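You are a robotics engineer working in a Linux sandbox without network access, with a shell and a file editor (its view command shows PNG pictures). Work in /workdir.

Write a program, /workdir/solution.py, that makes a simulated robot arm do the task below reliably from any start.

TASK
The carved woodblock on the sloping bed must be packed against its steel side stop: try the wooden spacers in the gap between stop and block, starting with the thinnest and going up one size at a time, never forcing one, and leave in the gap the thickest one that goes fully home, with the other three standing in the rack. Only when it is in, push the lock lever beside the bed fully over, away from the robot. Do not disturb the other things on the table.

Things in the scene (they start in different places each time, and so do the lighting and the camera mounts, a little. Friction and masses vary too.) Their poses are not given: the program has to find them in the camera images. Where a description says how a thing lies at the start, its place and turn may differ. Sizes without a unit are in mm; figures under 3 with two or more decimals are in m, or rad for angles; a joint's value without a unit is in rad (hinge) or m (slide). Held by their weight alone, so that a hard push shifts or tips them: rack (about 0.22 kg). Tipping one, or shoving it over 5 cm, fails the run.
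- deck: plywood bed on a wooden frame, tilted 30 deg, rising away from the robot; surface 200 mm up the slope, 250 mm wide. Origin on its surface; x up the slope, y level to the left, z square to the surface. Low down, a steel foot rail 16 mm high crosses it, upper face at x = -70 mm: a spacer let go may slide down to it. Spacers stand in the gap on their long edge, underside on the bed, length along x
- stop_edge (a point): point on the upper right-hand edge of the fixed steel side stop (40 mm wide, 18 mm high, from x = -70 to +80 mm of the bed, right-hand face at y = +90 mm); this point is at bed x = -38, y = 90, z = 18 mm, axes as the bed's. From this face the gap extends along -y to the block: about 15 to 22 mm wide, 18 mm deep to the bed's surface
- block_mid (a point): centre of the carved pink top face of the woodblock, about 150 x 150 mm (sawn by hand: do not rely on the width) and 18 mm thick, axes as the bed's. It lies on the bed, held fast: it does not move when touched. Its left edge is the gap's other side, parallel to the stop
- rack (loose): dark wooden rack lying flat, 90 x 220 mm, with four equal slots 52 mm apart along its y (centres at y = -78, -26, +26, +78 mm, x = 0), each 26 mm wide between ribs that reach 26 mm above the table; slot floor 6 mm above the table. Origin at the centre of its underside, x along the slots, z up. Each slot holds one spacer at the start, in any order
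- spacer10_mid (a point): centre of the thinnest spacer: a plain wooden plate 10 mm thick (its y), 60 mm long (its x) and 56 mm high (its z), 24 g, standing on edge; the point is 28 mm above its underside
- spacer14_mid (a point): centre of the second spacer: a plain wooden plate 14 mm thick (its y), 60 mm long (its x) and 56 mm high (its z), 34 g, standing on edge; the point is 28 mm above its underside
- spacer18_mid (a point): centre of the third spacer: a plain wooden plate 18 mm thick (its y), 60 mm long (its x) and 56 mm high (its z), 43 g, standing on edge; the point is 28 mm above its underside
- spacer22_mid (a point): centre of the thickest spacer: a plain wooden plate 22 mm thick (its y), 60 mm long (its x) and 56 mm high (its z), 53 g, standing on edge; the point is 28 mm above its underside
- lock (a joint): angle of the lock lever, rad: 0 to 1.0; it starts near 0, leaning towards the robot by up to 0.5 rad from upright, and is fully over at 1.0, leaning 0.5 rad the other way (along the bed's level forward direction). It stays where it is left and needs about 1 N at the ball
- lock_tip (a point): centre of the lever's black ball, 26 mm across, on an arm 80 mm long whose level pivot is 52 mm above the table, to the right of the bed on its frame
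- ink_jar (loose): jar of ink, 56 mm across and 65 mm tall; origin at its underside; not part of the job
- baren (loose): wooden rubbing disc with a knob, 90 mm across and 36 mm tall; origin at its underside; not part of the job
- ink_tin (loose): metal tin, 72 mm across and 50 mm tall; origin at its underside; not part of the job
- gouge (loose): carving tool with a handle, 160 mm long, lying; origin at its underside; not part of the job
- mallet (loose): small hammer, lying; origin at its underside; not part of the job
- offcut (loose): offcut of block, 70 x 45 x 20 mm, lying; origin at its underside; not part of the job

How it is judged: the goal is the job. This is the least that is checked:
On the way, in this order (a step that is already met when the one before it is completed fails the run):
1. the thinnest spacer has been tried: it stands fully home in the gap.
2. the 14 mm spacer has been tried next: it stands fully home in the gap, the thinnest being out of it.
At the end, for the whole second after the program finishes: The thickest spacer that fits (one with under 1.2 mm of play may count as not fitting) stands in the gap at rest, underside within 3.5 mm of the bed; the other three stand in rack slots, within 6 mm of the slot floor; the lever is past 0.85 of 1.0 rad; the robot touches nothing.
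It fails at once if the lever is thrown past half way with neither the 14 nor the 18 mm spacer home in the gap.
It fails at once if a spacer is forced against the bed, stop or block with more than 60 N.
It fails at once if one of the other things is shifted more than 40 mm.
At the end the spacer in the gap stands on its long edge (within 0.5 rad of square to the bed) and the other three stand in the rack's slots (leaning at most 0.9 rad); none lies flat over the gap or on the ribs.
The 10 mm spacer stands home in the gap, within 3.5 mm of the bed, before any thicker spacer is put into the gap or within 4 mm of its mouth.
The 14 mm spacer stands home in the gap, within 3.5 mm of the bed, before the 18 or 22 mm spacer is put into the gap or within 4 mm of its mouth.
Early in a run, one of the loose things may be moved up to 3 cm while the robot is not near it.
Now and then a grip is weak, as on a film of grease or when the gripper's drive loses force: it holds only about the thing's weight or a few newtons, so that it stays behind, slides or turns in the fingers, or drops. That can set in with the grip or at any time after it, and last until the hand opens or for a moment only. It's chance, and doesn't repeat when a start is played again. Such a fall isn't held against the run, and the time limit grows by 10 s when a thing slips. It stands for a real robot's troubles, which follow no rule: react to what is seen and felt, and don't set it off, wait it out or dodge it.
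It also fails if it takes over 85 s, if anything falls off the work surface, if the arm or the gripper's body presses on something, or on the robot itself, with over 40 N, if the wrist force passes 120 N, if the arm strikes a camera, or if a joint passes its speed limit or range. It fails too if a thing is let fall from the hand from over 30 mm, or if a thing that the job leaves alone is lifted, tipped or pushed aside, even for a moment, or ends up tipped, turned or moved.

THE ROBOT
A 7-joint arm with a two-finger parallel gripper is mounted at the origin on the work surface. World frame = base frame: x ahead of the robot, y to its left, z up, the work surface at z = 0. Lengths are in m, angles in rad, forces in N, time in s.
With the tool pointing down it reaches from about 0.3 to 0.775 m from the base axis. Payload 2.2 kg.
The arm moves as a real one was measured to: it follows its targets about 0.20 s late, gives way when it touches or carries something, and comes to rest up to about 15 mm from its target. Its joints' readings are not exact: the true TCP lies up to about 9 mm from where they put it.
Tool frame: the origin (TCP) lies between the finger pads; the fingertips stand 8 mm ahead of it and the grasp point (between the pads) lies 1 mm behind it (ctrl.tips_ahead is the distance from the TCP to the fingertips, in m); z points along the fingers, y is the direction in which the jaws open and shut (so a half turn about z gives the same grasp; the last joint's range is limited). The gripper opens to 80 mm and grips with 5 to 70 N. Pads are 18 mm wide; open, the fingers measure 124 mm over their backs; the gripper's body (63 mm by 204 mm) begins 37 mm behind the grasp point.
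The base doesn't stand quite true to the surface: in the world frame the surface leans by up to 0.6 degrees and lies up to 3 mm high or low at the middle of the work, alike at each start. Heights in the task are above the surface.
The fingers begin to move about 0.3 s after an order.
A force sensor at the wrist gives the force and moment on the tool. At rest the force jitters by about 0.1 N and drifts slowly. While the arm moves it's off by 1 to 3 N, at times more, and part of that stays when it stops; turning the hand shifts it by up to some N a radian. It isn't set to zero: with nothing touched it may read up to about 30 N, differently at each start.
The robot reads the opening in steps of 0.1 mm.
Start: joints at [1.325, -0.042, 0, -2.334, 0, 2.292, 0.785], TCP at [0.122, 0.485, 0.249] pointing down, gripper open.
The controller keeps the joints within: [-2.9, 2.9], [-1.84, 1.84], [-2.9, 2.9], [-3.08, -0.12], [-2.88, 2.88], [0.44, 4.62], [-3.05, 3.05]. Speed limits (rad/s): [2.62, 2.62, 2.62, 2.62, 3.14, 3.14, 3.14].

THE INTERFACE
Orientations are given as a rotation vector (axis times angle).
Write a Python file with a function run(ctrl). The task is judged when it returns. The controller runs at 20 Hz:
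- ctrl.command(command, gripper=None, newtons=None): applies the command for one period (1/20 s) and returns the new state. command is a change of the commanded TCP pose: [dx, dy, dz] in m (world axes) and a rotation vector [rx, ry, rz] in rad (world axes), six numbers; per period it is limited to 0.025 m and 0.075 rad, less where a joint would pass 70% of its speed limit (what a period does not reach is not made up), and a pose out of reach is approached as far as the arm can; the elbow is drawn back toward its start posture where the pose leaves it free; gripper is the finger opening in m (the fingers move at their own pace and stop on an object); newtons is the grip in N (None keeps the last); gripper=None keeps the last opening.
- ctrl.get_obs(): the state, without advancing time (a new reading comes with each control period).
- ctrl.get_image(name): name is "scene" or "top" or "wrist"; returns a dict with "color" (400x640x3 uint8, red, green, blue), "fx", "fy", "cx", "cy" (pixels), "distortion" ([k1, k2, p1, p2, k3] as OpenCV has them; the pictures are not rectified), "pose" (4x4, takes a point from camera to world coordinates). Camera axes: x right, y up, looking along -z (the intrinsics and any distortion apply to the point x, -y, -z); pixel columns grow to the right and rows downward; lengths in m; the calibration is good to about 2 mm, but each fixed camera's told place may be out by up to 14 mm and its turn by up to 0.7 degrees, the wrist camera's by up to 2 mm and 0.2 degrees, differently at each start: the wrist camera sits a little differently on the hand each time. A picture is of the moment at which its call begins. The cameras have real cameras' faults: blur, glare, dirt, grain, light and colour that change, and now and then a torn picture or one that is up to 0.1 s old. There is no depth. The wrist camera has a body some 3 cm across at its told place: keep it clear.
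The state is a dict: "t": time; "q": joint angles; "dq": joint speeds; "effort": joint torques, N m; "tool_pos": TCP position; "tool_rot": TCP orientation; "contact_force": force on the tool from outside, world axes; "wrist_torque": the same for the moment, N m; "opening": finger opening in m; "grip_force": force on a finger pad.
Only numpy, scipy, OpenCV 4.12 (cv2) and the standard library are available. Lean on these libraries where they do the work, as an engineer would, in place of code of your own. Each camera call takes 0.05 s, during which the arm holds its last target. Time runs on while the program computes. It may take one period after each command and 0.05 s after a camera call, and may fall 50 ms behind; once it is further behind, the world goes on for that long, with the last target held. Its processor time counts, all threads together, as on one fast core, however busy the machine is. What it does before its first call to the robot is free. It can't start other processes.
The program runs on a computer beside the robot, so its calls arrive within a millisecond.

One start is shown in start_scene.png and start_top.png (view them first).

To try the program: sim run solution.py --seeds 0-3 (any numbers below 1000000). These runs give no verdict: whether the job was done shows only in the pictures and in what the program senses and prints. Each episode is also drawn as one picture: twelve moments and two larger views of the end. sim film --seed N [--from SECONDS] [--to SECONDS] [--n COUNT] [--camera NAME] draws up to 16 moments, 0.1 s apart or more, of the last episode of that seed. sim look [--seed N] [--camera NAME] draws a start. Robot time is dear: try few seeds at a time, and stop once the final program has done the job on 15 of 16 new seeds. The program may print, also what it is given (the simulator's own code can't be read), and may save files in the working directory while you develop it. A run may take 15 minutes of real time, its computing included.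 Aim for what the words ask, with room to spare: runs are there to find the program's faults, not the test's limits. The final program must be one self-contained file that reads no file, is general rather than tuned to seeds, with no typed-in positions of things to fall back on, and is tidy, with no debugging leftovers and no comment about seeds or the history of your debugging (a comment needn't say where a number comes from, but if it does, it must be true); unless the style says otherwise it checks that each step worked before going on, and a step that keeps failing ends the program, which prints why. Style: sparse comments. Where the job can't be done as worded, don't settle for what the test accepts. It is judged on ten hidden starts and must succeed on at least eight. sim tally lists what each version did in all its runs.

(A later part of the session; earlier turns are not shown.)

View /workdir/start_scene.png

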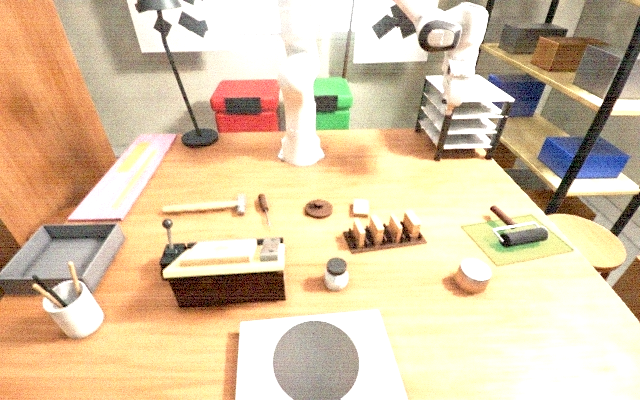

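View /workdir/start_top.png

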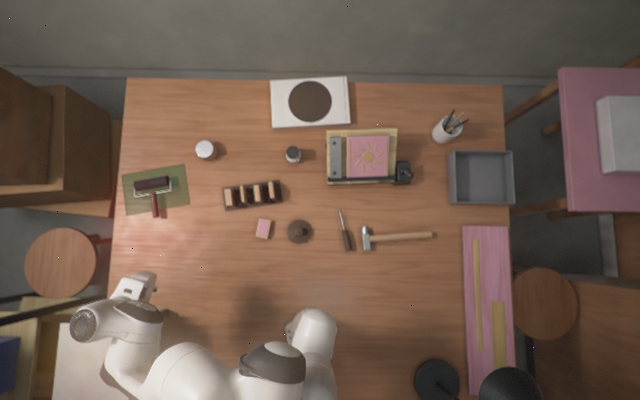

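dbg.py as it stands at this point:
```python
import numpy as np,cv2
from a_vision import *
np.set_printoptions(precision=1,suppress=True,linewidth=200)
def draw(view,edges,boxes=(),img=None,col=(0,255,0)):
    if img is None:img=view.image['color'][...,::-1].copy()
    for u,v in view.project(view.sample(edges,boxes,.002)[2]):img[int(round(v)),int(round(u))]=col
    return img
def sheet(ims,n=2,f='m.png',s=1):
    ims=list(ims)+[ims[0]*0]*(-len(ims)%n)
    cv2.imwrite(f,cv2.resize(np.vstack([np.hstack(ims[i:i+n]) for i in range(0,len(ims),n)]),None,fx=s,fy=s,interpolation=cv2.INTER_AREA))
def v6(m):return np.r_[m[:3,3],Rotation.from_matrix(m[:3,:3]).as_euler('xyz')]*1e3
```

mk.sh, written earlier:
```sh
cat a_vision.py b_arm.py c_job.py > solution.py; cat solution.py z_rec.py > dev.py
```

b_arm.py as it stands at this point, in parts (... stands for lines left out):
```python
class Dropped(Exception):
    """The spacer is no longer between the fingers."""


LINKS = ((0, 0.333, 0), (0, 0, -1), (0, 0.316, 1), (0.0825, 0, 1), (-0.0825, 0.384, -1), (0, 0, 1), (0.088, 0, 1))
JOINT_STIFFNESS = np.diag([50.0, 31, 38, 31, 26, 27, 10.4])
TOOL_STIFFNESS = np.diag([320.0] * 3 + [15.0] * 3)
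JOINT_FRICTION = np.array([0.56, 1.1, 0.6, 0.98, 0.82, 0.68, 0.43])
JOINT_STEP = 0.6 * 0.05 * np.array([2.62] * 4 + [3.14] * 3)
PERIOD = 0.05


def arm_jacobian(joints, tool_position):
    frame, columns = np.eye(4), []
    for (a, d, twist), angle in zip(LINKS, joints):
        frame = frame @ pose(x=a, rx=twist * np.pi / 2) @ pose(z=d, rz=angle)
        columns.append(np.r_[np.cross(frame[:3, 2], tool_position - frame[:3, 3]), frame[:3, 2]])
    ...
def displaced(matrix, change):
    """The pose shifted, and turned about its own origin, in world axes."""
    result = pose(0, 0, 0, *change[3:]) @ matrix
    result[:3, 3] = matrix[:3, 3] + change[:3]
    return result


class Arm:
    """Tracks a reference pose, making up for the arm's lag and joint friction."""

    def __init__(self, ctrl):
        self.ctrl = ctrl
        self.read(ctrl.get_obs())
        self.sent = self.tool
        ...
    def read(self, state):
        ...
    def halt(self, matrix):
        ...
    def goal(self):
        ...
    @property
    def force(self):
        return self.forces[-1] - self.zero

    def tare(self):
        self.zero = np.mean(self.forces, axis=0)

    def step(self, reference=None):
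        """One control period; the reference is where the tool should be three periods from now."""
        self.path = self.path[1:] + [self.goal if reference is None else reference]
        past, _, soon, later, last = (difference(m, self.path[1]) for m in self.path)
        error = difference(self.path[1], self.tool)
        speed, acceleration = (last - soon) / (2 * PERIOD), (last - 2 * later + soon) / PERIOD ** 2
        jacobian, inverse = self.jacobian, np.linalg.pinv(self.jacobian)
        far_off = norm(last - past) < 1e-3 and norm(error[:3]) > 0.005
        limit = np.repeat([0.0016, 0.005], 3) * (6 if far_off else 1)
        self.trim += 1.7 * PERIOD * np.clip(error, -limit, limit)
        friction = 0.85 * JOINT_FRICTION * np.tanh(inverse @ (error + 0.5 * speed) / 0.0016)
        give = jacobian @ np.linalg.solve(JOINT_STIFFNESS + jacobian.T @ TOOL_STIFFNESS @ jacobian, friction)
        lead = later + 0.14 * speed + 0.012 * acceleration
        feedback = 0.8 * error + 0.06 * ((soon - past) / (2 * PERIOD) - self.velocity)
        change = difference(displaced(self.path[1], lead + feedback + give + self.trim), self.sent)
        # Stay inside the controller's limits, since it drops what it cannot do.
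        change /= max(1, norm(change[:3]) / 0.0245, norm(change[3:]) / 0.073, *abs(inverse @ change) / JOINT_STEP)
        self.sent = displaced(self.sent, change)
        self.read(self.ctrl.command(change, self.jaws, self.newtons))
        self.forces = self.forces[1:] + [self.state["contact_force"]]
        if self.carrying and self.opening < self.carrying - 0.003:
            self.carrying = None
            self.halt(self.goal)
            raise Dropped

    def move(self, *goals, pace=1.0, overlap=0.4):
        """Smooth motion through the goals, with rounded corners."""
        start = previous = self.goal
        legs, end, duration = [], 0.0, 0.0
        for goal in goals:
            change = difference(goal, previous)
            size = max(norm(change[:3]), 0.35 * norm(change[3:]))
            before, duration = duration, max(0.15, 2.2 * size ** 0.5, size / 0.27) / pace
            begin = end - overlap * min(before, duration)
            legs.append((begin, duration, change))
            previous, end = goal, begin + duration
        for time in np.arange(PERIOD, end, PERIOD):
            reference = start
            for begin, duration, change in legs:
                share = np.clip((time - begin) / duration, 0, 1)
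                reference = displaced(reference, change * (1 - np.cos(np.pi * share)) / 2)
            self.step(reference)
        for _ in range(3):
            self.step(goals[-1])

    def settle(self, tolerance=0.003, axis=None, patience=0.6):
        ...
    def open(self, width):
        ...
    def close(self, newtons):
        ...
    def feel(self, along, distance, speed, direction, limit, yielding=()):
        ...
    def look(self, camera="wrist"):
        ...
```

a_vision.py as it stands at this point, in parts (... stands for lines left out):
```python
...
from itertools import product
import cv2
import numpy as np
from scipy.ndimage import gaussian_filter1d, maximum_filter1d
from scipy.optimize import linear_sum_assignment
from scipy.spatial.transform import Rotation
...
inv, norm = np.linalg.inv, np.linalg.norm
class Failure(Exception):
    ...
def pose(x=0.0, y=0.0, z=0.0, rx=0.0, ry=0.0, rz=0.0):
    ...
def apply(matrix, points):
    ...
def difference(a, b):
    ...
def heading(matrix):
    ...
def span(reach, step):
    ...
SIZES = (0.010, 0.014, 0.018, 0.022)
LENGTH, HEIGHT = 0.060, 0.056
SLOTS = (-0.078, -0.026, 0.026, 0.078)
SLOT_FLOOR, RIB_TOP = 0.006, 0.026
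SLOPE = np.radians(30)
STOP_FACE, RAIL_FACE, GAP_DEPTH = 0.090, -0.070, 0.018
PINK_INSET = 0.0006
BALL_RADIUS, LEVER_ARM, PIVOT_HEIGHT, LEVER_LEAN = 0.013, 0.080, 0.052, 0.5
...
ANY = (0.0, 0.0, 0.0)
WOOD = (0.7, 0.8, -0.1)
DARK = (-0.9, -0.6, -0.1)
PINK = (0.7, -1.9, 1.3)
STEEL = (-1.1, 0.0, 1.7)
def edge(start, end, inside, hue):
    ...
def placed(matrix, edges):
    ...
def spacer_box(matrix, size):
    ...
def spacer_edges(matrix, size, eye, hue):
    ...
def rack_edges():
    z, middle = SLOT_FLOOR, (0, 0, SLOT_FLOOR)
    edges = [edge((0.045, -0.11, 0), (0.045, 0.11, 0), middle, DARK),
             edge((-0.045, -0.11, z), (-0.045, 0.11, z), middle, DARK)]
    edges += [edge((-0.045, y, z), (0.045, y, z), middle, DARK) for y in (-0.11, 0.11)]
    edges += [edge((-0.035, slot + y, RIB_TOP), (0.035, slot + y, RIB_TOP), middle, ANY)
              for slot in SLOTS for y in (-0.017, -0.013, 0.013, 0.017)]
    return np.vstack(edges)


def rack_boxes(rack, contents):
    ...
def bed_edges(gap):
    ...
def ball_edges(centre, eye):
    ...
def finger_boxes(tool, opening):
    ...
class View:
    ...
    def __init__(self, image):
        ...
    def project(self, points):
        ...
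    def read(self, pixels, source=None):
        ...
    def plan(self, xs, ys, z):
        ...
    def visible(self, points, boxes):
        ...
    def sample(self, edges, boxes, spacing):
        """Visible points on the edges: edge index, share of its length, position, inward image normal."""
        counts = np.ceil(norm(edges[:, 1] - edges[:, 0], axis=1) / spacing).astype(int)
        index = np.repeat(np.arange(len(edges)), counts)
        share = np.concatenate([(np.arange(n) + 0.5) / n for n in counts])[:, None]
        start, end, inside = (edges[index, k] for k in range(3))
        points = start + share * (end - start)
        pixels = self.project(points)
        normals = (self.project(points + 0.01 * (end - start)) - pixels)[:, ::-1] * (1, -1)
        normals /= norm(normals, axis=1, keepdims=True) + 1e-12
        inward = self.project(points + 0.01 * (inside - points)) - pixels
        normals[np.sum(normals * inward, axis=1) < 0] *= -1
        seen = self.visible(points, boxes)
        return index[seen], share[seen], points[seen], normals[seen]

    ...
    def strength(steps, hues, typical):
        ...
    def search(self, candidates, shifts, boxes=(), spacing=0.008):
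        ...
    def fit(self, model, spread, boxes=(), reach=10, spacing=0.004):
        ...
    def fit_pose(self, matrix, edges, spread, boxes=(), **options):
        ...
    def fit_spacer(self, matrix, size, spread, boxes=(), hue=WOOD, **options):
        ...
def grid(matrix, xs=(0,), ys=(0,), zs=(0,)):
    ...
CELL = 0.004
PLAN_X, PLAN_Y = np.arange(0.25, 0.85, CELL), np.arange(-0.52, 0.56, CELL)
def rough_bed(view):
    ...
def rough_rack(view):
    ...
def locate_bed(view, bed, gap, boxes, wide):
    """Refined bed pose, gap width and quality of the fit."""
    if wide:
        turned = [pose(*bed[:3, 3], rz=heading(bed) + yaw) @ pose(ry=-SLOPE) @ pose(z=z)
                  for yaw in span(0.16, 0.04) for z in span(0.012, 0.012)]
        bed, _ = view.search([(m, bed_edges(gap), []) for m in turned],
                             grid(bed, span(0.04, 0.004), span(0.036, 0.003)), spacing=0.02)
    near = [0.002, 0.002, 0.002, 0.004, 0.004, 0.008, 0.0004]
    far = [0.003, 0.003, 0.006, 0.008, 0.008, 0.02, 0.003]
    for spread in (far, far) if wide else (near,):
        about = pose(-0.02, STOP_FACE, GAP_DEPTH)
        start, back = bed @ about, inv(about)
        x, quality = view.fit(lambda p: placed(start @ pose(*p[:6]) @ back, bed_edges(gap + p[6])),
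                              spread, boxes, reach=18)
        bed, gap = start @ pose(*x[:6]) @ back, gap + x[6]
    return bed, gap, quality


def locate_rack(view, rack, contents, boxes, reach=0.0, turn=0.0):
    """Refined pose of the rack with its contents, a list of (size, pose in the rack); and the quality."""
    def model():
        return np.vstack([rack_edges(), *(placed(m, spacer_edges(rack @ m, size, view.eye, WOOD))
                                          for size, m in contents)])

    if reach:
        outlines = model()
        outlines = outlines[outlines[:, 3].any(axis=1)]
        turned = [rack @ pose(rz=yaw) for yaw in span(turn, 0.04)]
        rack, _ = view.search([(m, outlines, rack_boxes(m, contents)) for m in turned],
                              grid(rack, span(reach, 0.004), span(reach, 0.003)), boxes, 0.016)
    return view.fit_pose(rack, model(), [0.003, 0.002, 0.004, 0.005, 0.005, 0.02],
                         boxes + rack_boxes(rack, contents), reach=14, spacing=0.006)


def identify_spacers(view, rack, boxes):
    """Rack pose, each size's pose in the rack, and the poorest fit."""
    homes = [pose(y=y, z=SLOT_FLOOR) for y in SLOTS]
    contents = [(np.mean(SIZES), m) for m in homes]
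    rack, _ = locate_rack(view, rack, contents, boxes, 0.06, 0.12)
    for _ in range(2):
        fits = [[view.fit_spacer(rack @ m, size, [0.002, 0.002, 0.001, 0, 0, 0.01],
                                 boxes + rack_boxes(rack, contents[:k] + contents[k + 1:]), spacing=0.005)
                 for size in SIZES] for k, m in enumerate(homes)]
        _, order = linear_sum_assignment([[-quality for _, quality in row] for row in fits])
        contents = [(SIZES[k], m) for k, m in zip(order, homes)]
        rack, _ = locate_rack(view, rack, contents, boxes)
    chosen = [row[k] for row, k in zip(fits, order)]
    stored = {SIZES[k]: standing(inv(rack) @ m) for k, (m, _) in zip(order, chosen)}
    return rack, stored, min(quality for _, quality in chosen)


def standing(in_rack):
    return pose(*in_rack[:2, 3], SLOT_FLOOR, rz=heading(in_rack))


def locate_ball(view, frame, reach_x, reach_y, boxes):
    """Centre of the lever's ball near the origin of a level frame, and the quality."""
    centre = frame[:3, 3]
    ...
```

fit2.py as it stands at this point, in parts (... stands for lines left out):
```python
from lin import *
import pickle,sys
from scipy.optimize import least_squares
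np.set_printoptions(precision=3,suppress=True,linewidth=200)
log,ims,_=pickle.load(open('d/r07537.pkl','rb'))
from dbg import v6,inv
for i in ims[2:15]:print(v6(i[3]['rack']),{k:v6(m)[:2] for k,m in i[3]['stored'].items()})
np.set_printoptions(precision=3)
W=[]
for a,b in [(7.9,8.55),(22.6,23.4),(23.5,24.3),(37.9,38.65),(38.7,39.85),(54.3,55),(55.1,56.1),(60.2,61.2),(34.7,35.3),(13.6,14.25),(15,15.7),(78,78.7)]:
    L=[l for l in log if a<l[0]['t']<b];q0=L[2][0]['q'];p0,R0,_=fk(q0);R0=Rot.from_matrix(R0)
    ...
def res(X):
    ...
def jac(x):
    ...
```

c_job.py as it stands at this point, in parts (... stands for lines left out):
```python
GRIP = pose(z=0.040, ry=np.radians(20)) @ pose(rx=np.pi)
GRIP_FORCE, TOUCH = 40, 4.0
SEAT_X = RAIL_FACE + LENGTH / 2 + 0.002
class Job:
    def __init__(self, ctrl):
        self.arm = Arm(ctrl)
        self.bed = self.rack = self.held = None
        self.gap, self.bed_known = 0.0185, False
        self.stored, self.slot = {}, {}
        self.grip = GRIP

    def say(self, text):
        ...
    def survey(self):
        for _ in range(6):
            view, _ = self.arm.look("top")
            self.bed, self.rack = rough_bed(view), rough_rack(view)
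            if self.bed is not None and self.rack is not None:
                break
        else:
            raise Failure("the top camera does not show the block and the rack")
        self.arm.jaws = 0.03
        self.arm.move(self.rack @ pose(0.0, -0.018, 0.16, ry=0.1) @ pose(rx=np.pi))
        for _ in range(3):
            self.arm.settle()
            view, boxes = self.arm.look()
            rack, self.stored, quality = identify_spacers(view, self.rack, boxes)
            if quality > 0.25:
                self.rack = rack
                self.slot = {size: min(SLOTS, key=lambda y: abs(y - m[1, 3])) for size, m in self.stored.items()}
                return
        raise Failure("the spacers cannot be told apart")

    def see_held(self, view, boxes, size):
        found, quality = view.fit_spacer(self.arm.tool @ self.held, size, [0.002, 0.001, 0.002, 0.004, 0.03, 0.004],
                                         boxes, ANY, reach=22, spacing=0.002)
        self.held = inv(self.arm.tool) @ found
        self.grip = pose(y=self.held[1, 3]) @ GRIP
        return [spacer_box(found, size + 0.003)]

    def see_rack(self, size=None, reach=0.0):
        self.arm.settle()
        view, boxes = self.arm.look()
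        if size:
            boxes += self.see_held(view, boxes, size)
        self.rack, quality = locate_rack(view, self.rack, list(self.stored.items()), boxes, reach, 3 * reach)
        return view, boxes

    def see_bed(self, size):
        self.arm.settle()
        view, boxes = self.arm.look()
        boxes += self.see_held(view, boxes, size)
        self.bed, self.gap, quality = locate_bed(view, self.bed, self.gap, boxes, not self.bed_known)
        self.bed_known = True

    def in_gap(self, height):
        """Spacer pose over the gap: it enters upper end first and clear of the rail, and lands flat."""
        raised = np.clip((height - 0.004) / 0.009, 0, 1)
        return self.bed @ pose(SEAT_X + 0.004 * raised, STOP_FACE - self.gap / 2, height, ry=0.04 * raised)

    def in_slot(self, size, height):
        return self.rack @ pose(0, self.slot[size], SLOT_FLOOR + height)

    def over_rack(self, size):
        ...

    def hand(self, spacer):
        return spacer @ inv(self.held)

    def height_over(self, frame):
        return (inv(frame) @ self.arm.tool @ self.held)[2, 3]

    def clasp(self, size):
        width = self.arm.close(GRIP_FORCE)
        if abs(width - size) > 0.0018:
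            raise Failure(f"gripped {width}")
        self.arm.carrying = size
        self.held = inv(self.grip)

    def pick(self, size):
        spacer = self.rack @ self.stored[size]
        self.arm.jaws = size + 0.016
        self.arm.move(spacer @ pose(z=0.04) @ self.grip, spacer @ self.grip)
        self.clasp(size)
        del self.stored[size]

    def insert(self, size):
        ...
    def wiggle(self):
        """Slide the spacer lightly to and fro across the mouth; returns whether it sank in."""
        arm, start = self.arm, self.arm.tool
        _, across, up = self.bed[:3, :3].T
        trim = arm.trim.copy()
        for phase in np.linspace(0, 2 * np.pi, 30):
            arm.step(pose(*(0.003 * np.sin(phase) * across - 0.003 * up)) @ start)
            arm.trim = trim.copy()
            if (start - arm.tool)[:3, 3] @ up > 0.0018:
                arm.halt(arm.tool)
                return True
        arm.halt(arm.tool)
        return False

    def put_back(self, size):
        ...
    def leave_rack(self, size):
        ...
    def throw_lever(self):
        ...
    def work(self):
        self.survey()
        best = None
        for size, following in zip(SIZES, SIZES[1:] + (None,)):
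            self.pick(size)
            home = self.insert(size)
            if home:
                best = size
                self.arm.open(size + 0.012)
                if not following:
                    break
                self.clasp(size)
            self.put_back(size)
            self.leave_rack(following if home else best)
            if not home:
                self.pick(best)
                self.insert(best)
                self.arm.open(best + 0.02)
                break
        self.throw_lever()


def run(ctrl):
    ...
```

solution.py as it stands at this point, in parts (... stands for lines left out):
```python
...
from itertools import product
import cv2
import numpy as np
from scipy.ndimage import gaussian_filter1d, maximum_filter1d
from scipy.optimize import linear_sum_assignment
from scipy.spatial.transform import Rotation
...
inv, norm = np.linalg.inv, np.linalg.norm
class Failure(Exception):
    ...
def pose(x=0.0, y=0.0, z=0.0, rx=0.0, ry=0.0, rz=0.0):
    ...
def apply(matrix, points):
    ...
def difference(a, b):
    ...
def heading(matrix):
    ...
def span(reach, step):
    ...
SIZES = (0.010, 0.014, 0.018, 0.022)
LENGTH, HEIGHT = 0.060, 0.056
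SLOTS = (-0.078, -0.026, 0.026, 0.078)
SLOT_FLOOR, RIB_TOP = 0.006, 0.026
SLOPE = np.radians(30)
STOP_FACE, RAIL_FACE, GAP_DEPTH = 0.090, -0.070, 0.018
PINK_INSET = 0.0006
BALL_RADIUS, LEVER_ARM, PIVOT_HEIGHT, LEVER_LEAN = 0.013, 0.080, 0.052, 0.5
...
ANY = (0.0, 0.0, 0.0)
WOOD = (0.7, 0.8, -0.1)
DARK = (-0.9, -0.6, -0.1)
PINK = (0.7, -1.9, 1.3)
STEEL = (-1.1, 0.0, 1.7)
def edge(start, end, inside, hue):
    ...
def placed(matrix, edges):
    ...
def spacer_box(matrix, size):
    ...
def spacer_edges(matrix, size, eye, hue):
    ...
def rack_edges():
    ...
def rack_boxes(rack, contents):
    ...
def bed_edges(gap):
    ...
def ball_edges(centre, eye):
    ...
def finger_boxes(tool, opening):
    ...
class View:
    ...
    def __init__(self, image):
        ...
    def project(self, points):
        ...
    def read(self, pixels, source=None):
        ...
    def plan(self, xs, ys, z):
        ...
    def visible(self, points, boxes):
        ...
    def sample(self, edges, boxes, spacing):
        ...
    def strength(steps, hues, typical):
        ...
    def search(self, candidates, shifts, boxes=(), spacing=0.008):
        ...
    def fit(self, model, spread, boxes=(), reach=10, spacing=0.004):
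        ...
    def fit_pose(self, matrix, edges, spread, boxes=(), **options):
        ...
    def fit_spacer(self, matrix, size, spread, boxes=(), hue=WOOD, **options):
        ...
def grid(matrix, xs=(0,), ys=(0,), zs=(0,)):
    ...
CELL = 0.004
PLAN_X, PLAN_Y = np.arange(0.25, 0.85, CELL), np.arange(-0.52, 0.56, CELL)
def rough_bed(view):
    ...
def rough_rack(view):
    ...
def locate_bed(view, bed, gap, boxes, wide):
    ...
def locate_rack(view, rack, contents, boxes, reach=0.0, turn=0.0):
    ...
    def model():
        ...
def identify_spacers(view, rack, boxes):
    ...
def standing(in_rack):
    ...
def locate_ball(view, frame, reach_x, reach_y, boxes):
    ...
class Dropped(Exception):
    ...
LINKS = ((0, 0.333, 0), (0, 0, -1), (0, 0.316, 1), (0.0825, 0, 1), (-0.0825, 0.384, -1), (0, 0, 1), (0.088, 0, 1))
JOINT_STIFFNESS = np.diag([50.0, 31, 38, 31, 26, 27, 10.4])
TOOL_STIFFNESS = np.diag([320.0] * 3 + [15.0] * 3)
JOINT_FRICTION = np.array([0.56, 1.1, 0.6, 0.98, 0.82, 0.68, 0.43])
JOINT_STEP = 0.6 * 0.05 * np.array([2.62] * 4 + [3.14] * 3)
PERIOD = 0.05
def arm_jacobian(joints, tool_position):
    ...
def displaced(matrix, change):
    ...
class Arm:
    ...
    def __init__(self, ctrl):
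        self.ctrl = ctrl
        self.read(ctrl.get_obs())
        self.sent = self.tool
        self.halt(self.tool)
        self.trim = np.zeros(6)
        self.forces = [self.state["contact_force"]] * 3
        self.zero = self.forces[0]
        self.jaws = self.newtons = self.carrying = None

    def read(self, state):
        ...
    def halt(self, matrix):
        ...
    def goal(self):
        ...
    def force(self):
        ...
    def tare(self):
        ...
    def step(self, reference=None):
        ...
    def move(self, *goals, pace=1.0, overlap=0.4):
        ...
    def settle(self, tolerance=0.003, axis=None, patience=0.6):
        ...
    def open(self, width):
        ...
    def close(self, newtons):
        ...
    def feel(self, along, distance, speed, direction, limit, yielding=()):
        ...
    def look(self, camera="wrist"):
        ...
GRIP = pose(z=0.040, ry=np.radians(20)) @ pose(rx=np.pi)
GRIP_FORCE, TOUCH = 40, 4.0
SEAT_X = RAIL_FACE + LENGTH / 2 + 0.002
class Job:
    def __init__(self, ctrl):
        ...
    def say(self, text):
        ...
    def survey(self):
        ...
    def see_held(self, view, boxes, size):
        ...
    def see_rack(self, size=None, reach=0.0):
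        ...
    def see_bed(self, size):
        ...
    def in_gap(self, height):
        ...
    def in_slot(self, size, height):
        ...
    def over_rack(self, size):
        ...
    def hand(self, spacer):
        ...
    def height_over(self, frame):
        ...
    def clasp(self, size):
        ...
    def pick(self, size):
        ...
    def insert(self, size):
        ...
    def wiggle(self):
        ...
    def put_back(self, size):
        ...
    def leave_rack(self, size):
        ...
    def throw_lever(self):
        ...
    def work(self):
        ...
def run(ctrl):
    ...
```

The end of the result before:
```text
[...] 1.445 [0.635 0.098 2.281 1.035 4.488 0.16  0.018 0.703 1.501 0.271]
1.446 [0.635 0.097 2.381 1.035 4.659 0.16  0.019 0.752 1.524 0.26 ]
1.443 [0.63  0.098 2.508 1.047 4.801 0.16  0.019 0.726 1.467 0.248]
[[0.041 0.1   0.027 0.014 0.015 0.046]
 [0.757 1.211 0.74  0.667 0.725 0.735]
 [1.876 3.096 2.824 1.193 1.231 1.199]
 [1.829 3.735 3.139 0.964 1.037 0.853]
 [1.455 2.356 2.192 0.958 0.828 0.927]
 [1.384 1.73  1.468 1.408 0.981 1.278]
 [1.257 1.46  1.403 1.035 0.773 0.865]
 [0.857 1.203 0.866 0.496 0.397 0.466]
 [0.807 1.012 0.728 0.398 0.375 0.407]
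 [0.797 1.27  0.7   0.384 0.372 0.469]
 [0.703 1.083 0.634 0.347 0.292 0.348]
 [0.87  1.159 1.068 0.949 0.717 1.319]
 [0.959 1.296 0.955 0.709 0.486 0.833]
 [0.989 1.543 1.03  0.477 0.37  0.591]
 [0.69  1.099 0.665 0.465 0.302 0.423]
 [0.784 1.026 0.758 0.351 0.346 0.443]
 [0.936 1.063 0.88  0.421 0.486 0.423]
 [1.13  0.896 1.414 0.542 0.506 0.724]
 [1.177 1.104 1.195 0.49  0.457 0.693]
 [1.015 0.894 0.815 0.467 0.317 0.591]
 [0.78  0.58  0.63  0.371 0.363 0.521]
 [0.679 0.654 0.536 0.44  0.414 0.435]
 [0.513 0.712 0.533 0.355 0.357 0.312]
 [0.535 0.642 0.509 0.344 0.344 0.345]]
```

```bash
cd /workdir; python3 - <<'E'
s=open('a_vision.py').read()+open('b_arm.py').read()
s=s.replace("1.7 * PERIOD","G[2]*PERIOD").replace("0.85 * JOINT_FRICTION","G[3]*JOINT_FRICTION*[G[4],1,G[4],1,1,1,1]").replace("speed) / 0.0016","speed) / G[5]").replace("0.14 * speed + 0.012","0.15*speed+G[6]").replace("0.8 * error + 0.06","G[0]*error+G[1]")
s=s.replace("(1 - np.cos(np.pi * share)) / 2","share**2*(6-8*share+3*share**2)")
s+='''
G=[.5,.09,1.5,.9,.3,.003,.02]
def run(ctrl):
    np.set_printoptions(precision=1,suppress=True,linewidth=200)
    a=Arm(ctrl);A=pose(.41,.25,.17,rz=-.02)@pose(ry=.35)@pose(rx=np.pi);B=pose(.42,-.185,.17,rz=.17)@pose(ry=-.15)@pose(rx=np.pi)
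    a.move(A)
    for g in [[.6,.1,2,1.1,.27,.004,.019],[.25,.08,1.5,1.,.3,.003,.02],[.4,.14,1.5,.9,.4,.002,.02],[0,.05,1.5,.9,.5,.003,.02],[.6,.2,2,.9,.4,.002,.025]]:
        G[:]=g;print(g)
        for T in (B,pose(0,.002,-.012)@B,A):
            a.move(T);E=[]
            for _ in range(20):a.step();E.append(difference(a.tool,T)*1e3)
            E=np.array(E);print('  y',E[::2,1],'x',E[::4,0],'z',E[::4,2],'r',abs(E[6:,3:]).max(0))
'''
open('p3.py','w').write(s)
E
sim run p3.py --seeds 1
```

```text
seed 1: ran (37.45 s)
  peaks (forces smoothed over 0.04 s; joint_speed as a share of its limit): {'wrist_N': 4.49, 'joint_speed': 0.5}
  printed:
    [0.6, 0.1, 2, 1.1, 0.27, 0.004, 0.019]
      y [3.7 2.1 2.1 3.  2.7 1.9 1.9 2.3 2.1 1.7] x [-0.2 -0.7 -0.4 -0.6 -0.5] z [-0.7 -0.4 -0.2  0.1  0.2] r [2.2 3.1 3.4]
      y [ 0.6 -0.5 -0.8 -0.7  0.9  1.8  0.3 -0.8  0.2  0.9] x [0.4 1.  1.  0.7 0.7] z [-1.5  0.6 -0.  -0.  -0. ] r [1.9 0.7 4.5]
      y [-1.1 -0.7 -0.7 -0.5 -0.6 -0.5 -0.1  0.1 -0.3 -0.6] x [1.2 0.9 1.1 0.7 0.7] z [-1.1 -1.2 -0.8 -1.  -0.6] r [2.7 2.  3.4]
    [0.25, 0.08, 1.5, 1.0, 0.3, 0.003, 0.02]
      y [3.9 3.  2.5 2.4 2.3 2.1 1.9 1.8 1.7 1.5] x [-1.8 -1.5 -1.1 -1.1 -0.8] z [ 0.  -0.2 -0.   0.1  0.2] r [0.6 4.8 4.2]
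      y [1.2 0.1 0.5 0.3 0.1 0.2 0.3 0.2 0.1 0.2] x [0.7 1.8 1.3 1.2 1. ] z [-0.4  0.8  0.5  0.4  0.3] r [1.2 1.9 1.7]
      y [-3.9 -2.9 -2.5 -2.3 -2.2 -2.1 -1.8 -1.3 -1.4 -1.5] x [0.1 0.7 0.5 0.6 0.5] z [-1.2 -1.1 -1.4 -1.5 -1.3] r [4.1 1.8 5.5]
    [0.4, 0.14, 1.5, 0.9, 0.4, 0.002, 0.02]
      y [3.7 2.4 2.7 3.1 2.1 1.7 2.4 2.1 1.1 1.3] x [-1.4 -0.9 -1.2 -0.7 -1.1] z [ 0.2  0.3 -0.1  0.2  0.1] r [1.2 3.9 4.1]
      y [ 0.9 -0.6  1.5  1.3 -0.4 -0.2  0.7  0.2 -0.7  0. ] x [1.  0.7 0.7 1.  0.4] z [0.2 0.1 0.4 0.3 0.3] r [1.5 2.7 2.7]
      y [-2.3 -2.3 -2.4 -1.8 -1.1 -1.4 -2.  -1.2 -0.4 -1.1] x [-0.5  0.6 -0.3  0.2 -0.3] z [-0.7 -0.8 -1.3 -1.4 -0.9] r [4.4 3.1 4.9]
    [0, 0.05, 1.5, 0.9, 0.5, 0.003, 0.02]
      y [5.7 4.3 3.2 2.5 2.3 2.1 2.  1.8 1.7 1.5] x [-1.9 -1.3 -0.8 -0.6 -0.6] z [ 0.3  0.1 -0.   0.1  0.2] r [1.  4.2 4.8]
      y [ 1.8  0.1 -0.1 -0.1 -0.1 -0.2 -0.3 -0.3 -0.3 -0.3] x [1.1 2.1 2.1 2.  1.8] z [-0.7  0.7  0.7  0.6  0.5] r [1.4 6.8 0.4]
      y [-5.8 -4.3 -3.1 -2.5 -2.  -1.8 -1.7 -1.6 -1.4 -1.2] x [-0.5  0.3  0.8  0.5  0.5] z [-1.6 -1.5 -1.1 -1.4 -1.6] r [3.8 0.7 5.9]
    [0.6, 0.2, 2, 0.9, 0.4, 0.002, 0.025]
      y [ 0.1 12.7  0.2 -9.3  4.9  7.8 -4.1 -6.1  0.9  5.7] x [ 1.3  2.7 -3.4  0.5  2.4] z [ 2.   0.8 -2.3  1.7  1.5] r [16.9 29.7 14. ]
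      y [  2.  -11.2   0.5   7.2  -4.4  -4.7   2.4   1.8   0.8  -3.1] x [-3.7 -0.1  3.6 -1.1 -4.6] z [-2.7  0.5  2.5 -0.8 -2.4] r [19.  27.8 10. ]
      y [ 4.6  1.8 -4.4 -0.6  4.5  5.8 -2.7 -4.6  7.2  4.5] x [ 3.6  5.2 -9.2  7.1  2. ] z [ 0.7 -2.5 -0.9 -0.7 -0.4] r [11.5 30.1 13. ]
seed 1 drawn, picture: /workdir/pics/film_7_1.png
1 run
```

```bash
cd /workdir; python3 - <<'E'
s=open('p3.py').read()
a=s.index("        far_off =");b=s.index("        give =")
s=s[:a]+'''        limit = np.repeat([0.004, 0.012], 3)
        self.trim += G[2]*PERIOD*np.clip(error,-limit,limit)/(1+(norm(speed[:3])/.06)**2)
        self.lean = np.clip(self.lean + inverse @ (speed + G[7]*error)*PERIOD/.003,-1,1)
        friction = JOINT_FRICTION*np.clip(G[8]*self.lean+G[3]*np.array([G[4],1,G[4],1,1,1,1])*np.tanh(inverse@error/G[5]),-1,1)
'''+s[b:]
s=s.replace("self.trim = np.zeros(6)","self.trim = np.zeros(6);self.lean=np.zeros(7)").replace("G=[.5,.09,1.5,.9,.3,.003,.02]","G=[.2,.05,2.5,.6,.3,.003,.02,1,.8]")
a=s.index("for g in [[");b=s.index("\n",a)
s=s[:a]+"for g in [[.2,.05,2.5,.6,.3,.003,.02,1,.8],[.2,.05,1.5,.5,.2,.003,.02,3,.9],[.2,.06,3.5,.9,.3,.003,.02,0,.6]]:"+s[b:]
open('p3.py','w').write(s)
E
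sim run p3.py --seeds 1
```

```text
seed 1: ran (23.75 s)
  peaks (forces smoothed over 0.04 s; joint_speed as a share of its limit): {'wrist_N': 3.36, 'joint_speed': 0.48}
  printed:
    [0.2, 0.05, 2.5, 0.6, 0.3, 0.003, 0.02, 1, 0.8]
      y [ 1.2 -0.4 -1.3 -1.1 -0.7 -0.7 -0.9 -0.8 -0.6 -0.5] x [0.3 0.2 0.6 0.6 0.8] z [-1.2 -0.7 -0.4 -0.2 -0.1] r [2.8 1.1 3. ]
      y [ 3.8  3.   2.6  2.1  1.5  0.5 -0.5 -0.8 -0.7 -0.5] x [-0.4 -0.3 -0.3 -0.2 -0.2] z [ 0.2 -0.9 -0.8 -0.1 -0.1] r [2.3 1.3 4.9]
      y [-1.5 -0.   0.6  0.8  0.7  0.6  0.9  0.8  0.7  0.5] x [0.9 0.7 0.6 0.5 1. ] z [-0.4 -0.5 -0.8 -0.9 -0. ] r [3.  4.2 6.1]
    [0.2, 0.05, 1.5, 0.5, 0.2, 0.003, 0.02, 3, 0.9]
      y [-0.6 -0.9 -0.4  0.3  0.6  0.4  0.  -0.3 -0.3 -0.2] x [-0.9  0.   1.   0.9  0.5] z [-0.2 -0.1  0.2  0.4  0.2] r [1.9 1.5 4.8]
      y [ 2.6  1.9  1.5  0.9  0.3 -0.1 -0.4 -0.5 -0.5 -0.5] x [-0.5  0.1  0.9  0.6  0.6] z [-0.4 -0.2 -0.  -0.  -0. ] r [2.2 1.5 4.1]
      y [-1.9 -0.6  0.   0.2  0.2  0.2  0.2 -0.  -0.3 -0.1] x [0.1 0.4 0.2 0.3 1. ] z [-0.2 -0.5 -0.8 -0.9  0.5] r [3.3 3.2 4.7]
    [0.2, 0.06, 3.5, 0.9, 0.3, 0.003, 0.02, 0, 0.6]
      y [-1.  -1.9 -1.4 -0.7 -0.6 -0.8 -0.8 -0.7 -0.5 -0.5] x [-0.1  0.7  1.   1.   1.1] z [-0.8 -0.3 -0.3 -0.2 -0.2] r [0.5 3.5 5.2]
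      y [ 1.6  1.3  1.4  1.2  0.6 -0.1 -0.3 -0.2 -0.  -0. ] x [-1.1 -0.9 -1.  -0.3 -0. ] z [ 2.6 -0.8 -1.8 -1.  -1. ] r [1.4 1.8 5.2]
      y [-0.9  0.8  1.4  1.4  1.6  1.2  1.   1.2  1.3  1.2] x [1.4 0.8 0.6 0.9 1. ] z [-0.1 -0.8 -1.1 -1.5 -0.8] r [3.5 4.8 7.9]
seed 1 drawn, picture: /workdir/pics/film_8_1.png
1 run
```

```bash
cd /workdir; python3 - <<'E'
s=open('b_arm.py').read()
a=s.index("        far_off =");b=s.index("        give =")
s=s[:a]+'''        if learn:
            self.trim += 1.5 * PERIOD * np.clip(error, -TRIM_ERROR, TRIM_ERROR) / (1 + (norm(speed[:3]) / 0.06) ** 2)
        self.lean = np.clip(self.lean + inverse @ (speed + 3 * error) * PERIOD / 0.003, -1, 1)
        friction = JOINT_FRICTION * np.clip(0.9 * self.lean + UNSTICK * np.tanh(inverse @ error / 0.003), -1, 1)
'''+s[b:]
s=s.replace("self.trim = np.zeros(6)","self.trim, self.lean = np.zeros(6), np.zeros(7)").replace("reference=None):","reference=None, learn=True):")
s=s.replace("0.14 * speed + 0.012","0.15 * speed + 0.02").replace("0.8 * error + 0.06","0.2 * error + 0.05")
s=s.replace("PERIOD = 0.05\n","UNSTICK = np.array([0.1, 0.5, 0.1, 0.5, 0.5, 0.5, 0.5])\nTRIM_ERROR = np.repeat([0.005, 0.015], 3)\n").replace("LINKS = ","PERIOD = 0.05\nLINKS = ").replace("0.6 * 0.05 *","0.6 * PERIOD *")
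s=s.replace("max(0.15, 2.2 * size ** 0.5, size / 0.27) / pace","max(0.15, 2.4 * size ** 0.5 if size < 0.2 else size / 0.42 + 0.6) / pace")
s=s.replace('''                share = np.clip((time - begin) / duration, 0, 1)
                reference = displaced(reference, change * (1 - np.cos(np.pi * share)) / 2)
''','''                reference = displaced(reference, change * progress(time - begin, duration))
''').replace('''class Arm:''','''def progress(time, duration):
    """Share of a move done by this time: a smooth run-up, a steady stretch and a smooth stop."""
    ramp = min(0.6, duration / 2)

    def run_up(t):
        within = np.clip(t, 0, ramp)
        return (within - np.sin(np.pi * within / ramp) * ramp / np.pi) / 2 + max(t - ramp, 0)

    return (run_up(time) - run_up(time - duration + ramp)) / (duration - ramp)


class Arm:''')
open('b_arm.py','w').write(s)

s=open('a_vision.py').read()
s=s.replace("counts = np.ceil(norm(edges[:, 1] - edges[:, 0], axis=1) / spacing).astype(int)","counts = np.ceil(np.sqrt(LENGTH * norm(edges[:, 1] - edges[:, 0], axis=1)) / spacing).astype(int)")
s=s.replace('''def span(''','''def levelled(matrix):
    return pose(*matrix[:3, 3], rz=heading(matrix))


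def span(''')
a=s.index('def locate_rack');b=s.index('def identify_spacers')
s=s[:a]+'''def locate_rack(view, rack, contents, boxes, reach=0.0, turn=0.0):
    """Refined pose of the rack and of its contents, a list of (size, pose in the rack); and the quality."""
    rack, frame = levelled(rack), rack_edges()
    plates = [placed(m, spacer_edges(rack @ m, size, view.eye, WOOD)) for size, m in contents]
    if reach:
        outlines = np.vstack([frame, *plates])
        outlines = outlines[outlines[:, 3].any(axis=1)]
        turned = [rack @ pose(rz=yaw) for yaw in span(turn, 0.04)]
        rack, _ = view.search([(m, outlines, rack_boxes(m, contents)) for m in turned],
                              grid(rack, span(reach, 0.004), span(reach, 0.003)), boxes, 0.016)
        return locate_rack(view, rack, contents, boxes)

    def model(p):
        shifted = (placed(pose(*shift), edges) for shift, edges in zip(p[6:].reshape(-1, 2), plates))
        return placed(rack @ pose(*p[:6]), np.vstack([frame, *shifted]))

    x, quality = view.fit(model, [0.003, 0.002, 0.003, 0.005, 0.005, 0.015] + [0.0012, 0.0005] * len(plates),
                          boxes + rack_boxes(rack, contents), reach=14, spacing=0.006)
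    moved = [(size, pose(*shift) @ m) for shift, (size, m) in zip(x[6:].reshape(-1, 2), contents)]
    return rack @ pose(*x[:6]), moved, quality


def locate_held(view, spacer, size, boxes, slipped=False):
    """Pose of the spacer in the fingers, in whose plane it can slide and turn; and the quality."""
    turns, xs, zs = (span(0.8, 0.08), span(0.03, 0.002), span(0.03, 0.002)) if slipped else (
        span(0.08, 0.04), span(0.009, 0.001), span(0.0045, 0.0015))
    turned = [spacer @ pose(z=HEIGHT / 2, ry=turn) @ pose(z=-HEIGHT / 2) for turn in turns]
    rough, _ = view.search([(m, spacer_edges(m, size, view.eye, ANY), []) for m in turned],
                           grid(spacer, xs, span(0.0015, 0.0015), zs), boxes, 0.012 if slipped else 0.007)
    fits = [view.fit_spacer(m, size, [0.0015, 0.001, 0.0015, 0.003, 0.025, 0.003], boxes, ANY, reach=14, spacing=0.003)
            for m in (spacer, rough)]
    return fits[int(fits[1][1] > fits[0][1] + 0.015)]


'''+s[b:]
s=s.replace("rack, _ = locate_rack","rack, _, _ = locate_rack")
s=s.replace('''    edges += [edge((-0.045, y, z), (0.045, y, z), middle, DARK) for y in (-0.11, 0.11)]
''','''    edges += [edge((-0.045, y, z), (0.045, y, z), middle, DARK) for y in (-0.11, 0.11)]
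    edges += [edge((x, slot + y - 0.002, RIB_TOP), (x, slot + y + 0.002, RIB_TOP), middle, ANY)
              for slot in SLOTS for y in (-0.015, 0.015) for x in (-0.035, 0.035)]
''')
open('a_vision.py','w').write(s)
E
cat > t2.py <<'E'
from dbg import *
import pickle,time
log,ims,fits=pickle.load(open('d/r07537.pkl','rb'));out=[]
GRIP = pose(z=0.040, ry=np.radians(20)) @ pose(rx=np.pi)
for k in range(1,16):
    n,i,o,J=ims[k];v=View(i);T=pose(*o['tool_pos'],*o['tool_rot']);b=finger_boxes(T,o['opening']);img=None;t=time.process_time()
    if o['grip_force']>1:
        s=min(SIZES,key=lambda s:abs(s-o['opening']));m,q=locate_held(v,T@inv(GRIP)@pose(y=.001),s,b);q0=q
        if q<.55:m,q=locate_held(v,T@inv(GRIP)@pose(y=.001),s,b,True)
        print(k,'held',v6(GRIP@inv(T)@m),'%.2f %.2f %.2f'%(q0,q,time.process_time()-t));img=draw(v,placed(m,spacer_edges(m,s,v.eye,ANY)),b);b=b+[spacer_box(m,s)]
    if k in (1,4,5,7,8,10,11,13):
        t=time.process_time()
        if k==1:rack,c,q=identify_spacers(v,J['rack'],b);c=list(c.items())
        else:rack,c,q=locate_rack(v,rack,list(J['stored'].items()),b,.04,.12)
        print(k,'rack',v6(rack),*[v6(m)[:2] for s,m in c],'%.2f %.2f'%(q,time.process_time()-t))
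        img=draw(v,np.vstack([placed(rack,rack_edges())]+[placed(rack@m,spacer_edges(rack@m,s,v.eye,ANY)) for s,m in c]),b+rack_boxes(rack,c),img)
    if k in (3,4,7,8,10,15):out.append(img)
sheet(out)
from scipy.optimize import least_squares
a,b=View(ims[19][1]),View(ims[20][1]);L=levelled(ims[19][3]['bed']);L[2,3]=0
for v,uv,z in[(a,(345,136),.056),(a,(349,216),.126),(b,(354,188),.126)]:print(least_squares(lambda x:v.project(apply(L,[*x,z]))-uv,[0,0]).x*1e3)
E
OMP_NUM_THREADS=1 python3 t2.py
```

View /workdir/m.png

```text
1 rack [413.3 324.5   4.9   1.6  -8.8 -21.9] [  0.5 -79.9] [  0.2 -26.9] [-1.  25.9] [-0.5 77.6] 0.62 0.26
2 held [ -0.1   1.5  -1.4  -0.2 -30.2   0.7] 0.70 0.70 0.02
3 held [  0.    1.6  -1.4  -0.4 -30.1   0.6] 0.70 0.70 0.02
4 held [ -1.    1.6  -1.9  -1.3 -60.   -0.3] 0.64 0.64 0.02
4 rack [415.  321.9   3.   -1.5  -3.  -25.9] [ -0.2 -26.5] [-1.5 26.8] [-0.8 78. ] 0.45 0.04
5 rack [414.2 322.3   3.2  -4.3 -17.5 -23.1] [ -0.1 -26.7] [-1.4 26.1] [-1.6 77.8] [  1.9 -77.8] 0.54 0.05
6 held [ -3.4   3.8   0.1   5.8 -31.8   0.3] 0.70 0.70 0.02
7 held [ -5.    1.4  -0.    0.1 -56.4   0.4] 0.61 0.61 0.02
7 rack [414.4 322.4   3.3  -5.9 -15.9 -22.9] [ -0.1 -26.5] [-1.5 77.9] [  2.1 -77.5] 0.50 0.04
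8 rack [414.4 321.9   3.1  -1.6 -18.1 -22.5] [ -0.5 -26.2] [-1.2 78.3] [  1.7 -77.6] [ 1.7 25.9] 0.55 0.05
9 held [ -5.3   1.5   0.3   2.5 -12.8  -1.8] 0.69 0.69 0.02
10 held [-11.1   1.4  -3.4   0.5 -12.3  -0.1] 0.62 0.62 0.02
10 rack [414.6 321.9   2.7  -2.2 -12.9 -21.6] [-1.5 78.4] [  1.6 -77.3] [ 1.7 26. ] 0.47 0.04
11 rack [415.4 322.    4.2  -1.8 -12.2  -8.1] [-1.2 77.3] [  0.2 -77.4] [ 1.5 25. ] [ -2.1 -28.1] 0.54 0.05
12 held [-7.7  1.8  0.3 -0.1 -4.5 -0.2] 0.72 0.72 0.02
13 held [ -8.2   1.4  -0.4  -0.3 -10.2   1.3] 0.63 0.63 0.02
13 rack [417.7 322.1   4.3  -0.1  -5.6 -22.8] [ -1.  -77.1] [-0.8 25.5] [ -0.6 -27.9] 0.43 0.04
15 held [-11.8   1.5   0.4  -2.2  -6.    0.9] 0.72 0.72 0.02
[ -51. -151.]
[ -80.5 -149. ]
[ -14.5 -148.5]
```

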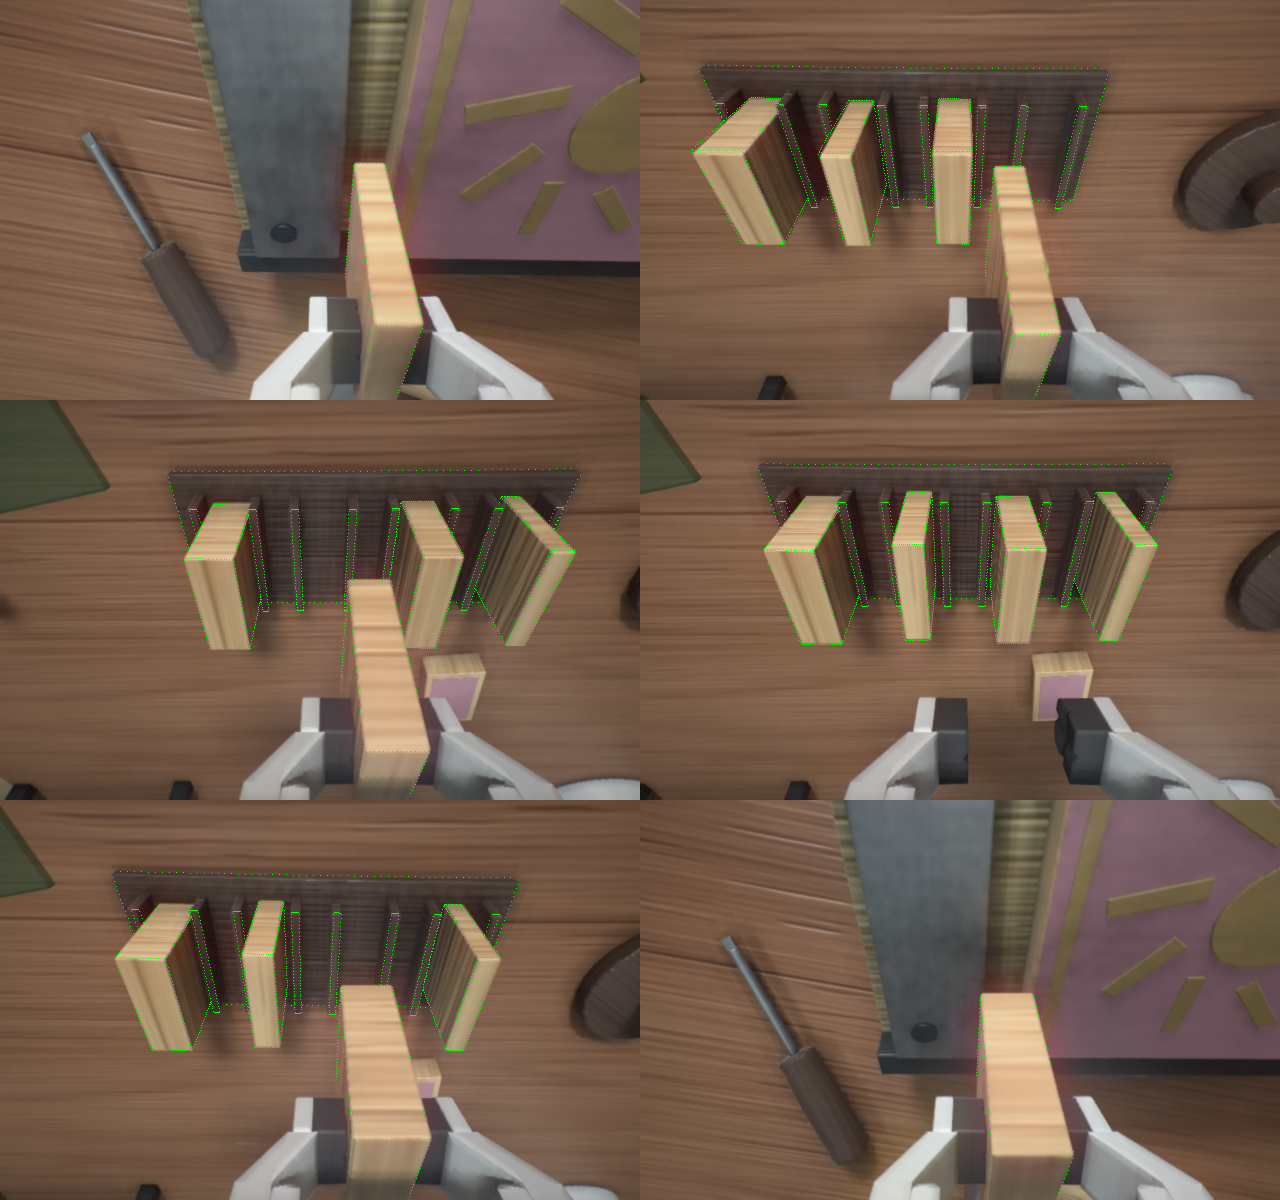

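```bash
cd /workdir; python3 - <<'E'
s=open('a_vision.py').read()
s=s.replace('''    near = [0.002, 0.002, 0.002, 0.004, 0.004, 0.008, 0.0004]''','''    near = [0.002, 0.002, 0.002, 0.002, 0.002, 0.008, 0.0004]''')
open('a_vision.py','w').write(s)
s=open('c_job.py').read()
a=s.index("    def see_held");b=s.index("    def see_bed")
s=s[:a]+'''    def see_held(self, view, boxes, size):
        tool = self.arm.tool
        x, y, z, _, pitch, _ = difference(GRIP @ self.held, np.eye(4))
        expected = tool @ inv(GRIP) @ pose(x, y, z, ry=pitch)
        found, quality = locate_held(view, expected, size, boxes)
        if quality < 0.55:
            other, other_quality = locate_held(view, expected, size, boxes, True)
            if other_quality > quality + 0.05:
                found, quality = other, other_quality
        self.held = inv(tool) @ found
        self.say(f"  held {(difference(GRIP @ self.held, np.eye(4))*1e3).round(1)} q {quality:.2f}")
        self.offsets.append((GRIP @ self.held)[1, 3])
        self.grip = pose(y=-np.median(self.offsets)) @ GRIP
        return [spacer_box(found, size + 0.003)]

    def see_rack(self, size=None, reach=0.008):
        self.arm.settle(patience=0.3)
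        view, boxes = self.arm.look()
        if size:
            boxes += self.see_held(view, boxes, size)
        self.rack, contents, quality = locate_rack(view, self.rack, list(self.stored.items()), boxes, reach, 3 * reach)
        self.stored = dict(contents)
        return view, boxes

'''+s[b:]
s=s.replace("self.grip = GRIP\n","self.grip, self.offsets = GRIP, []\n")
s=s.replace('''        self.arm.settle()
        view, boxes = self.arm.look()
        boxes +=''','''        self.arm.settle(patience=0.4)
        view, boxes = self.arm.look()
        boxes +=''')
s=s.replace("def clasp(self, size):","def clasp(self, size, spacer):").replace("self.held = inv(self.grip)","self.held = inv(self.arm.tool) @ spacer\n        self.held[1, 3] = inv(self.grip)[1, 3]")
s=s.replace("        self.clasp(size)\n        del","        self.clasp(size, spacer)\n        del").replace("self.clasp(size)","self.clasp(size, self.in_gap(0))")
s=s.replace('''        trim = arm.trim.copy()
''','').replace(''' @ start)
            arm.trim = trim.copy()
''',''' @ start, learn=False)
''').replace("0.003 * np.sin(phase) * across - 0.003 * up","0.004 * np.sin(phase) * across - 0.004 * up")
s=s.replace("def run(ctrl):\n    job = Job(ctrl)\n    try:\n        job.work()\n","def run(ctrl):\n    np.set_printoptions(suppress=True)\n    job = Job(ctrl)\n    try:\n        job.work()\n    except Dropped:\n        job.say('DROPPED');job.arm.settle();job.arm.settle(0,patience=1);job.arm.look();job.arm.look('top');job.arm.look('scene')\n")
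s=s.replace("                self.insert(best)\n","                if not self.insert(best):raise Failure('no')\n")
open('c_job.py','w').write(s)
E
sh mk.sh; sim run dev.py --seeds 1-4
```

```text
seed 1: ran (43.53 s, 0.18 s of it while the program computed)
  peaks (forces smoothed over 0.04 s; joint_speed as a share of its limit): {'wrist_N': 15.29, 'joint_speed': 0.42}
  printed:
      7.0 s    held [ -1.8   1.5   0.4  -0.2 -31.4   1. ] q 0.70
      8.4 s    held [ -1.9   1.5   0.2   0.3 -33.9   0.8] q 0.72
     10.3 s  size 0.01 gap 0.0195 height 0.0008 force [-11.   -1.4  11.3]
     13.9 s    held [ -5.9   1.4   0.2   0.9 -66.8   0.4] q 0.64
     16.0 s  rack height 0.0009 [-4.2 -0.3 14.3]
     22.6 s    held [ -3.8   1.7   1.8   4.5 -24.4  -0.8] q 0.72
     24.5 s  size 0.014 gap 0.0196 height 0.0008 force [-9.4  0.4 10.9]
     28.2 s    held [ -7.3   0.9   0.8  -4.1 -75.7  -0.1] q 0.60
     30.5 s  rack height 0.0007 [-4.8 -1.6 16.7]
     36.8 s    held [ -1.7   1.6   1.4   3.  -21.   -0.3] q 0.70
     38.1 s  size 0.018 gap 0.0196 height 0.0196 force [-5.7 -1.6  8. ]
     39.0 s  size 0.018 gap 0.0196 height 0.0004 force [-9.3  5.4 16. ]
     40.5 s  DROPPED
    rec 07537
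seed 2: ran (78.1 s, 0.7 s of it while the program computed)
  peaks (forces smoothed over 0.04 s; joint_speed as a share of its limit): {'wrist_N': 23.07, 'joint_speed': 0.32}
  printed:
      7.3 s    held [ -2.9  -0.6   0.9   0.4 -14.5  -0.8] q 0.56
      8.5 s    held [ -3.3  -0.3   0.4   1.6 -17.3  -1.1] q 0.54
     10.4 s  size 0.01 gap 0.0222 height -0.0006 force [-11.9   4.6  15.3]
     14.0 s    held [ -5.3  -0.1   2.   -0.6 -19.3   0.2] q 0.42
     16.6 s  rack height -0.0043 [-0.5  0.2  0.1]
     23.0 s    held [ -3.9  -0.2   1.4   1.3 -16.8  -0.9] q 0.53
     25.3 s  size 0.014 gap 0.0222 height -0.0052 force [-0.7  0.4  0.6]
     28.9 s    held [ -7.    0.1   8.6  -0.5 -26.7   1.1] q 0.41
     31.2 s  rack height 0.0024 [-5.5 -3.8 22.3]
     37.7 s    held [-4.8 -0.3  1.1  2.   4.5 -1.3] q 0.51
     39.6 s  size 0.018 gap 0.0221 height -0.0021 force [-14.6   4.4  31.9]
     43.3 s    held [ -7.8  -0.3   3.4  -1.3 -15.    0.6] q 0.47
     45.7 s  rack height 0.0025 [-1.4 -1.1  6.9]
     52.1 s    held [ -0.4   0.    0.7   0.6 -10.8  -0.7] q 0.57
     53.3 s  size 0.022 gap 0.0221 height 0.0188 force [-7.5  2.5  9.9]
     57.2 s    held [  0.1  -0.    0.8  -0.6 -22.3   0.9] q 0.50
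     59.7 s  rack height 0.0017 [-3.1 -3.  13.8]
     66.5 s    held [ -3.6  -0.4   1.2   2.1 -18.4  -1. ] q 0.57
     68.5 s  size 0.018 gap 0.0221 height -0.0009 force [-10.3   1.2  12.9]
     72.3 s  ball [-0.0803 -0.1505  0.1289] 0.7149661172077132
     75.5 s  lever True [ 0.0847  0.0009 -0.0007] [-6.3  2.5  0.2]
     76.8 s  ball [0.0538 0.0021 0.0117] 0.29587293418090904
    rec 90913
seed 3: ran (5.0 s, 0.65 s of it while the program computed)
  peaks (forces smoothed over 0.04 s; joint_speed as a share of its limit): {'wrist_N': 1.76, 'joint_speed': 0.2}
  printed:
      3.4 s  stopped: the spacers cannot be told apart
    rec 11956
seed 4: ran (74.61 s, 0.76 s of it while the program computed)
  peaks (forces smoothed over 0.04 s; joint_speed as a share of its limit): {'wrist_N': 15.38, 'joint_speed': 0.39}
  printed:
      7.1 s    held [ -2.9   0.1   0.8   0.5 -11.2   0.1] q 0.58
      8.4 s    held [ -2.9   0.    0.6   1.5 -22.9  -0.3] q 0.55
     10.4 s  size 0.01 gap 0.0206 height -0.0004 force [-5.   1.2  6.3]
     13.7 s    held [ -6.5   0.4   1.2  -1.1 -38.7   0.2] q 0.51
     16.1 s  rack height 0.0024 [-1.1 -1.3  6.1]
     22.1 s    held [-2.1  0.3  2.   2.1 -3.2 -1.3] q 0.56
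     23.9 s  size 0.014 gap 0.0207 height -0.0002 force [-10.4   2.3  13.3]
     27.2 s    held [ -6.3   0.2   2.4  -1.1 -23.3   0.5] q 0.51
     29.8 s  rack height 0.0011 [-2.1 -1.5  8.7]
     36.2 s    held [ -3.5   0.1   0.5   1.4 -23.    0.1] q 0.60
     38.4 s  size 0.018 gap 0.0208 height -0.0060 force [-0.1  0.2  1.5]
     41.9 s    held [ -7.4   0.1   6.   -1.7 -69.6   1.1] q 0.44
     44.2 s  rack height 0.0009 [-3. -3. 12.]
     50.5 s    held [-2.4  0.4  3.7  2.  -6.9 -0.5] q 0.55
     51.8 s  size 0.022 gap 0.0209 height 0.0192 force [-8.3  1.8  9.6]
     54.2 s    held [ -1.9   0.3   3.8   0.2 -10.8   1.4] q 0.52
     56.3 s  rack height 0.0215 [-0.9 -1.1  5.8]
     62.5 s    held [-1.7  0.4  1.2  0.7 -5.9  0.2] q 0.57
     64.3 s  size 0.018 gap 0.0209 height 0.0002 force [-13.    3.4  16. ]
     68.2 s  ball [-0.0929 -0.151   0.1197] 0.7631894463517437
     71.8 s  lever True [ 0.0937  0.0004 -0.0007] [-8.5  2.8  4.4]
     73.3 s  ball [ 0.0751 -0.0003 -0.0044] 0.5470997484277748
    rec 34511
seed 1 drawn, picture: /workdir/pics/film_12_1.png
seed 2 drawn, picture: /workdir/pics/film_12_2.png
seed 3 drawn, picture: /workdir/pics/film_12_3.png
seed 4 drawn, picture: /workdir/pics/film_12_4.png
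4 run
```

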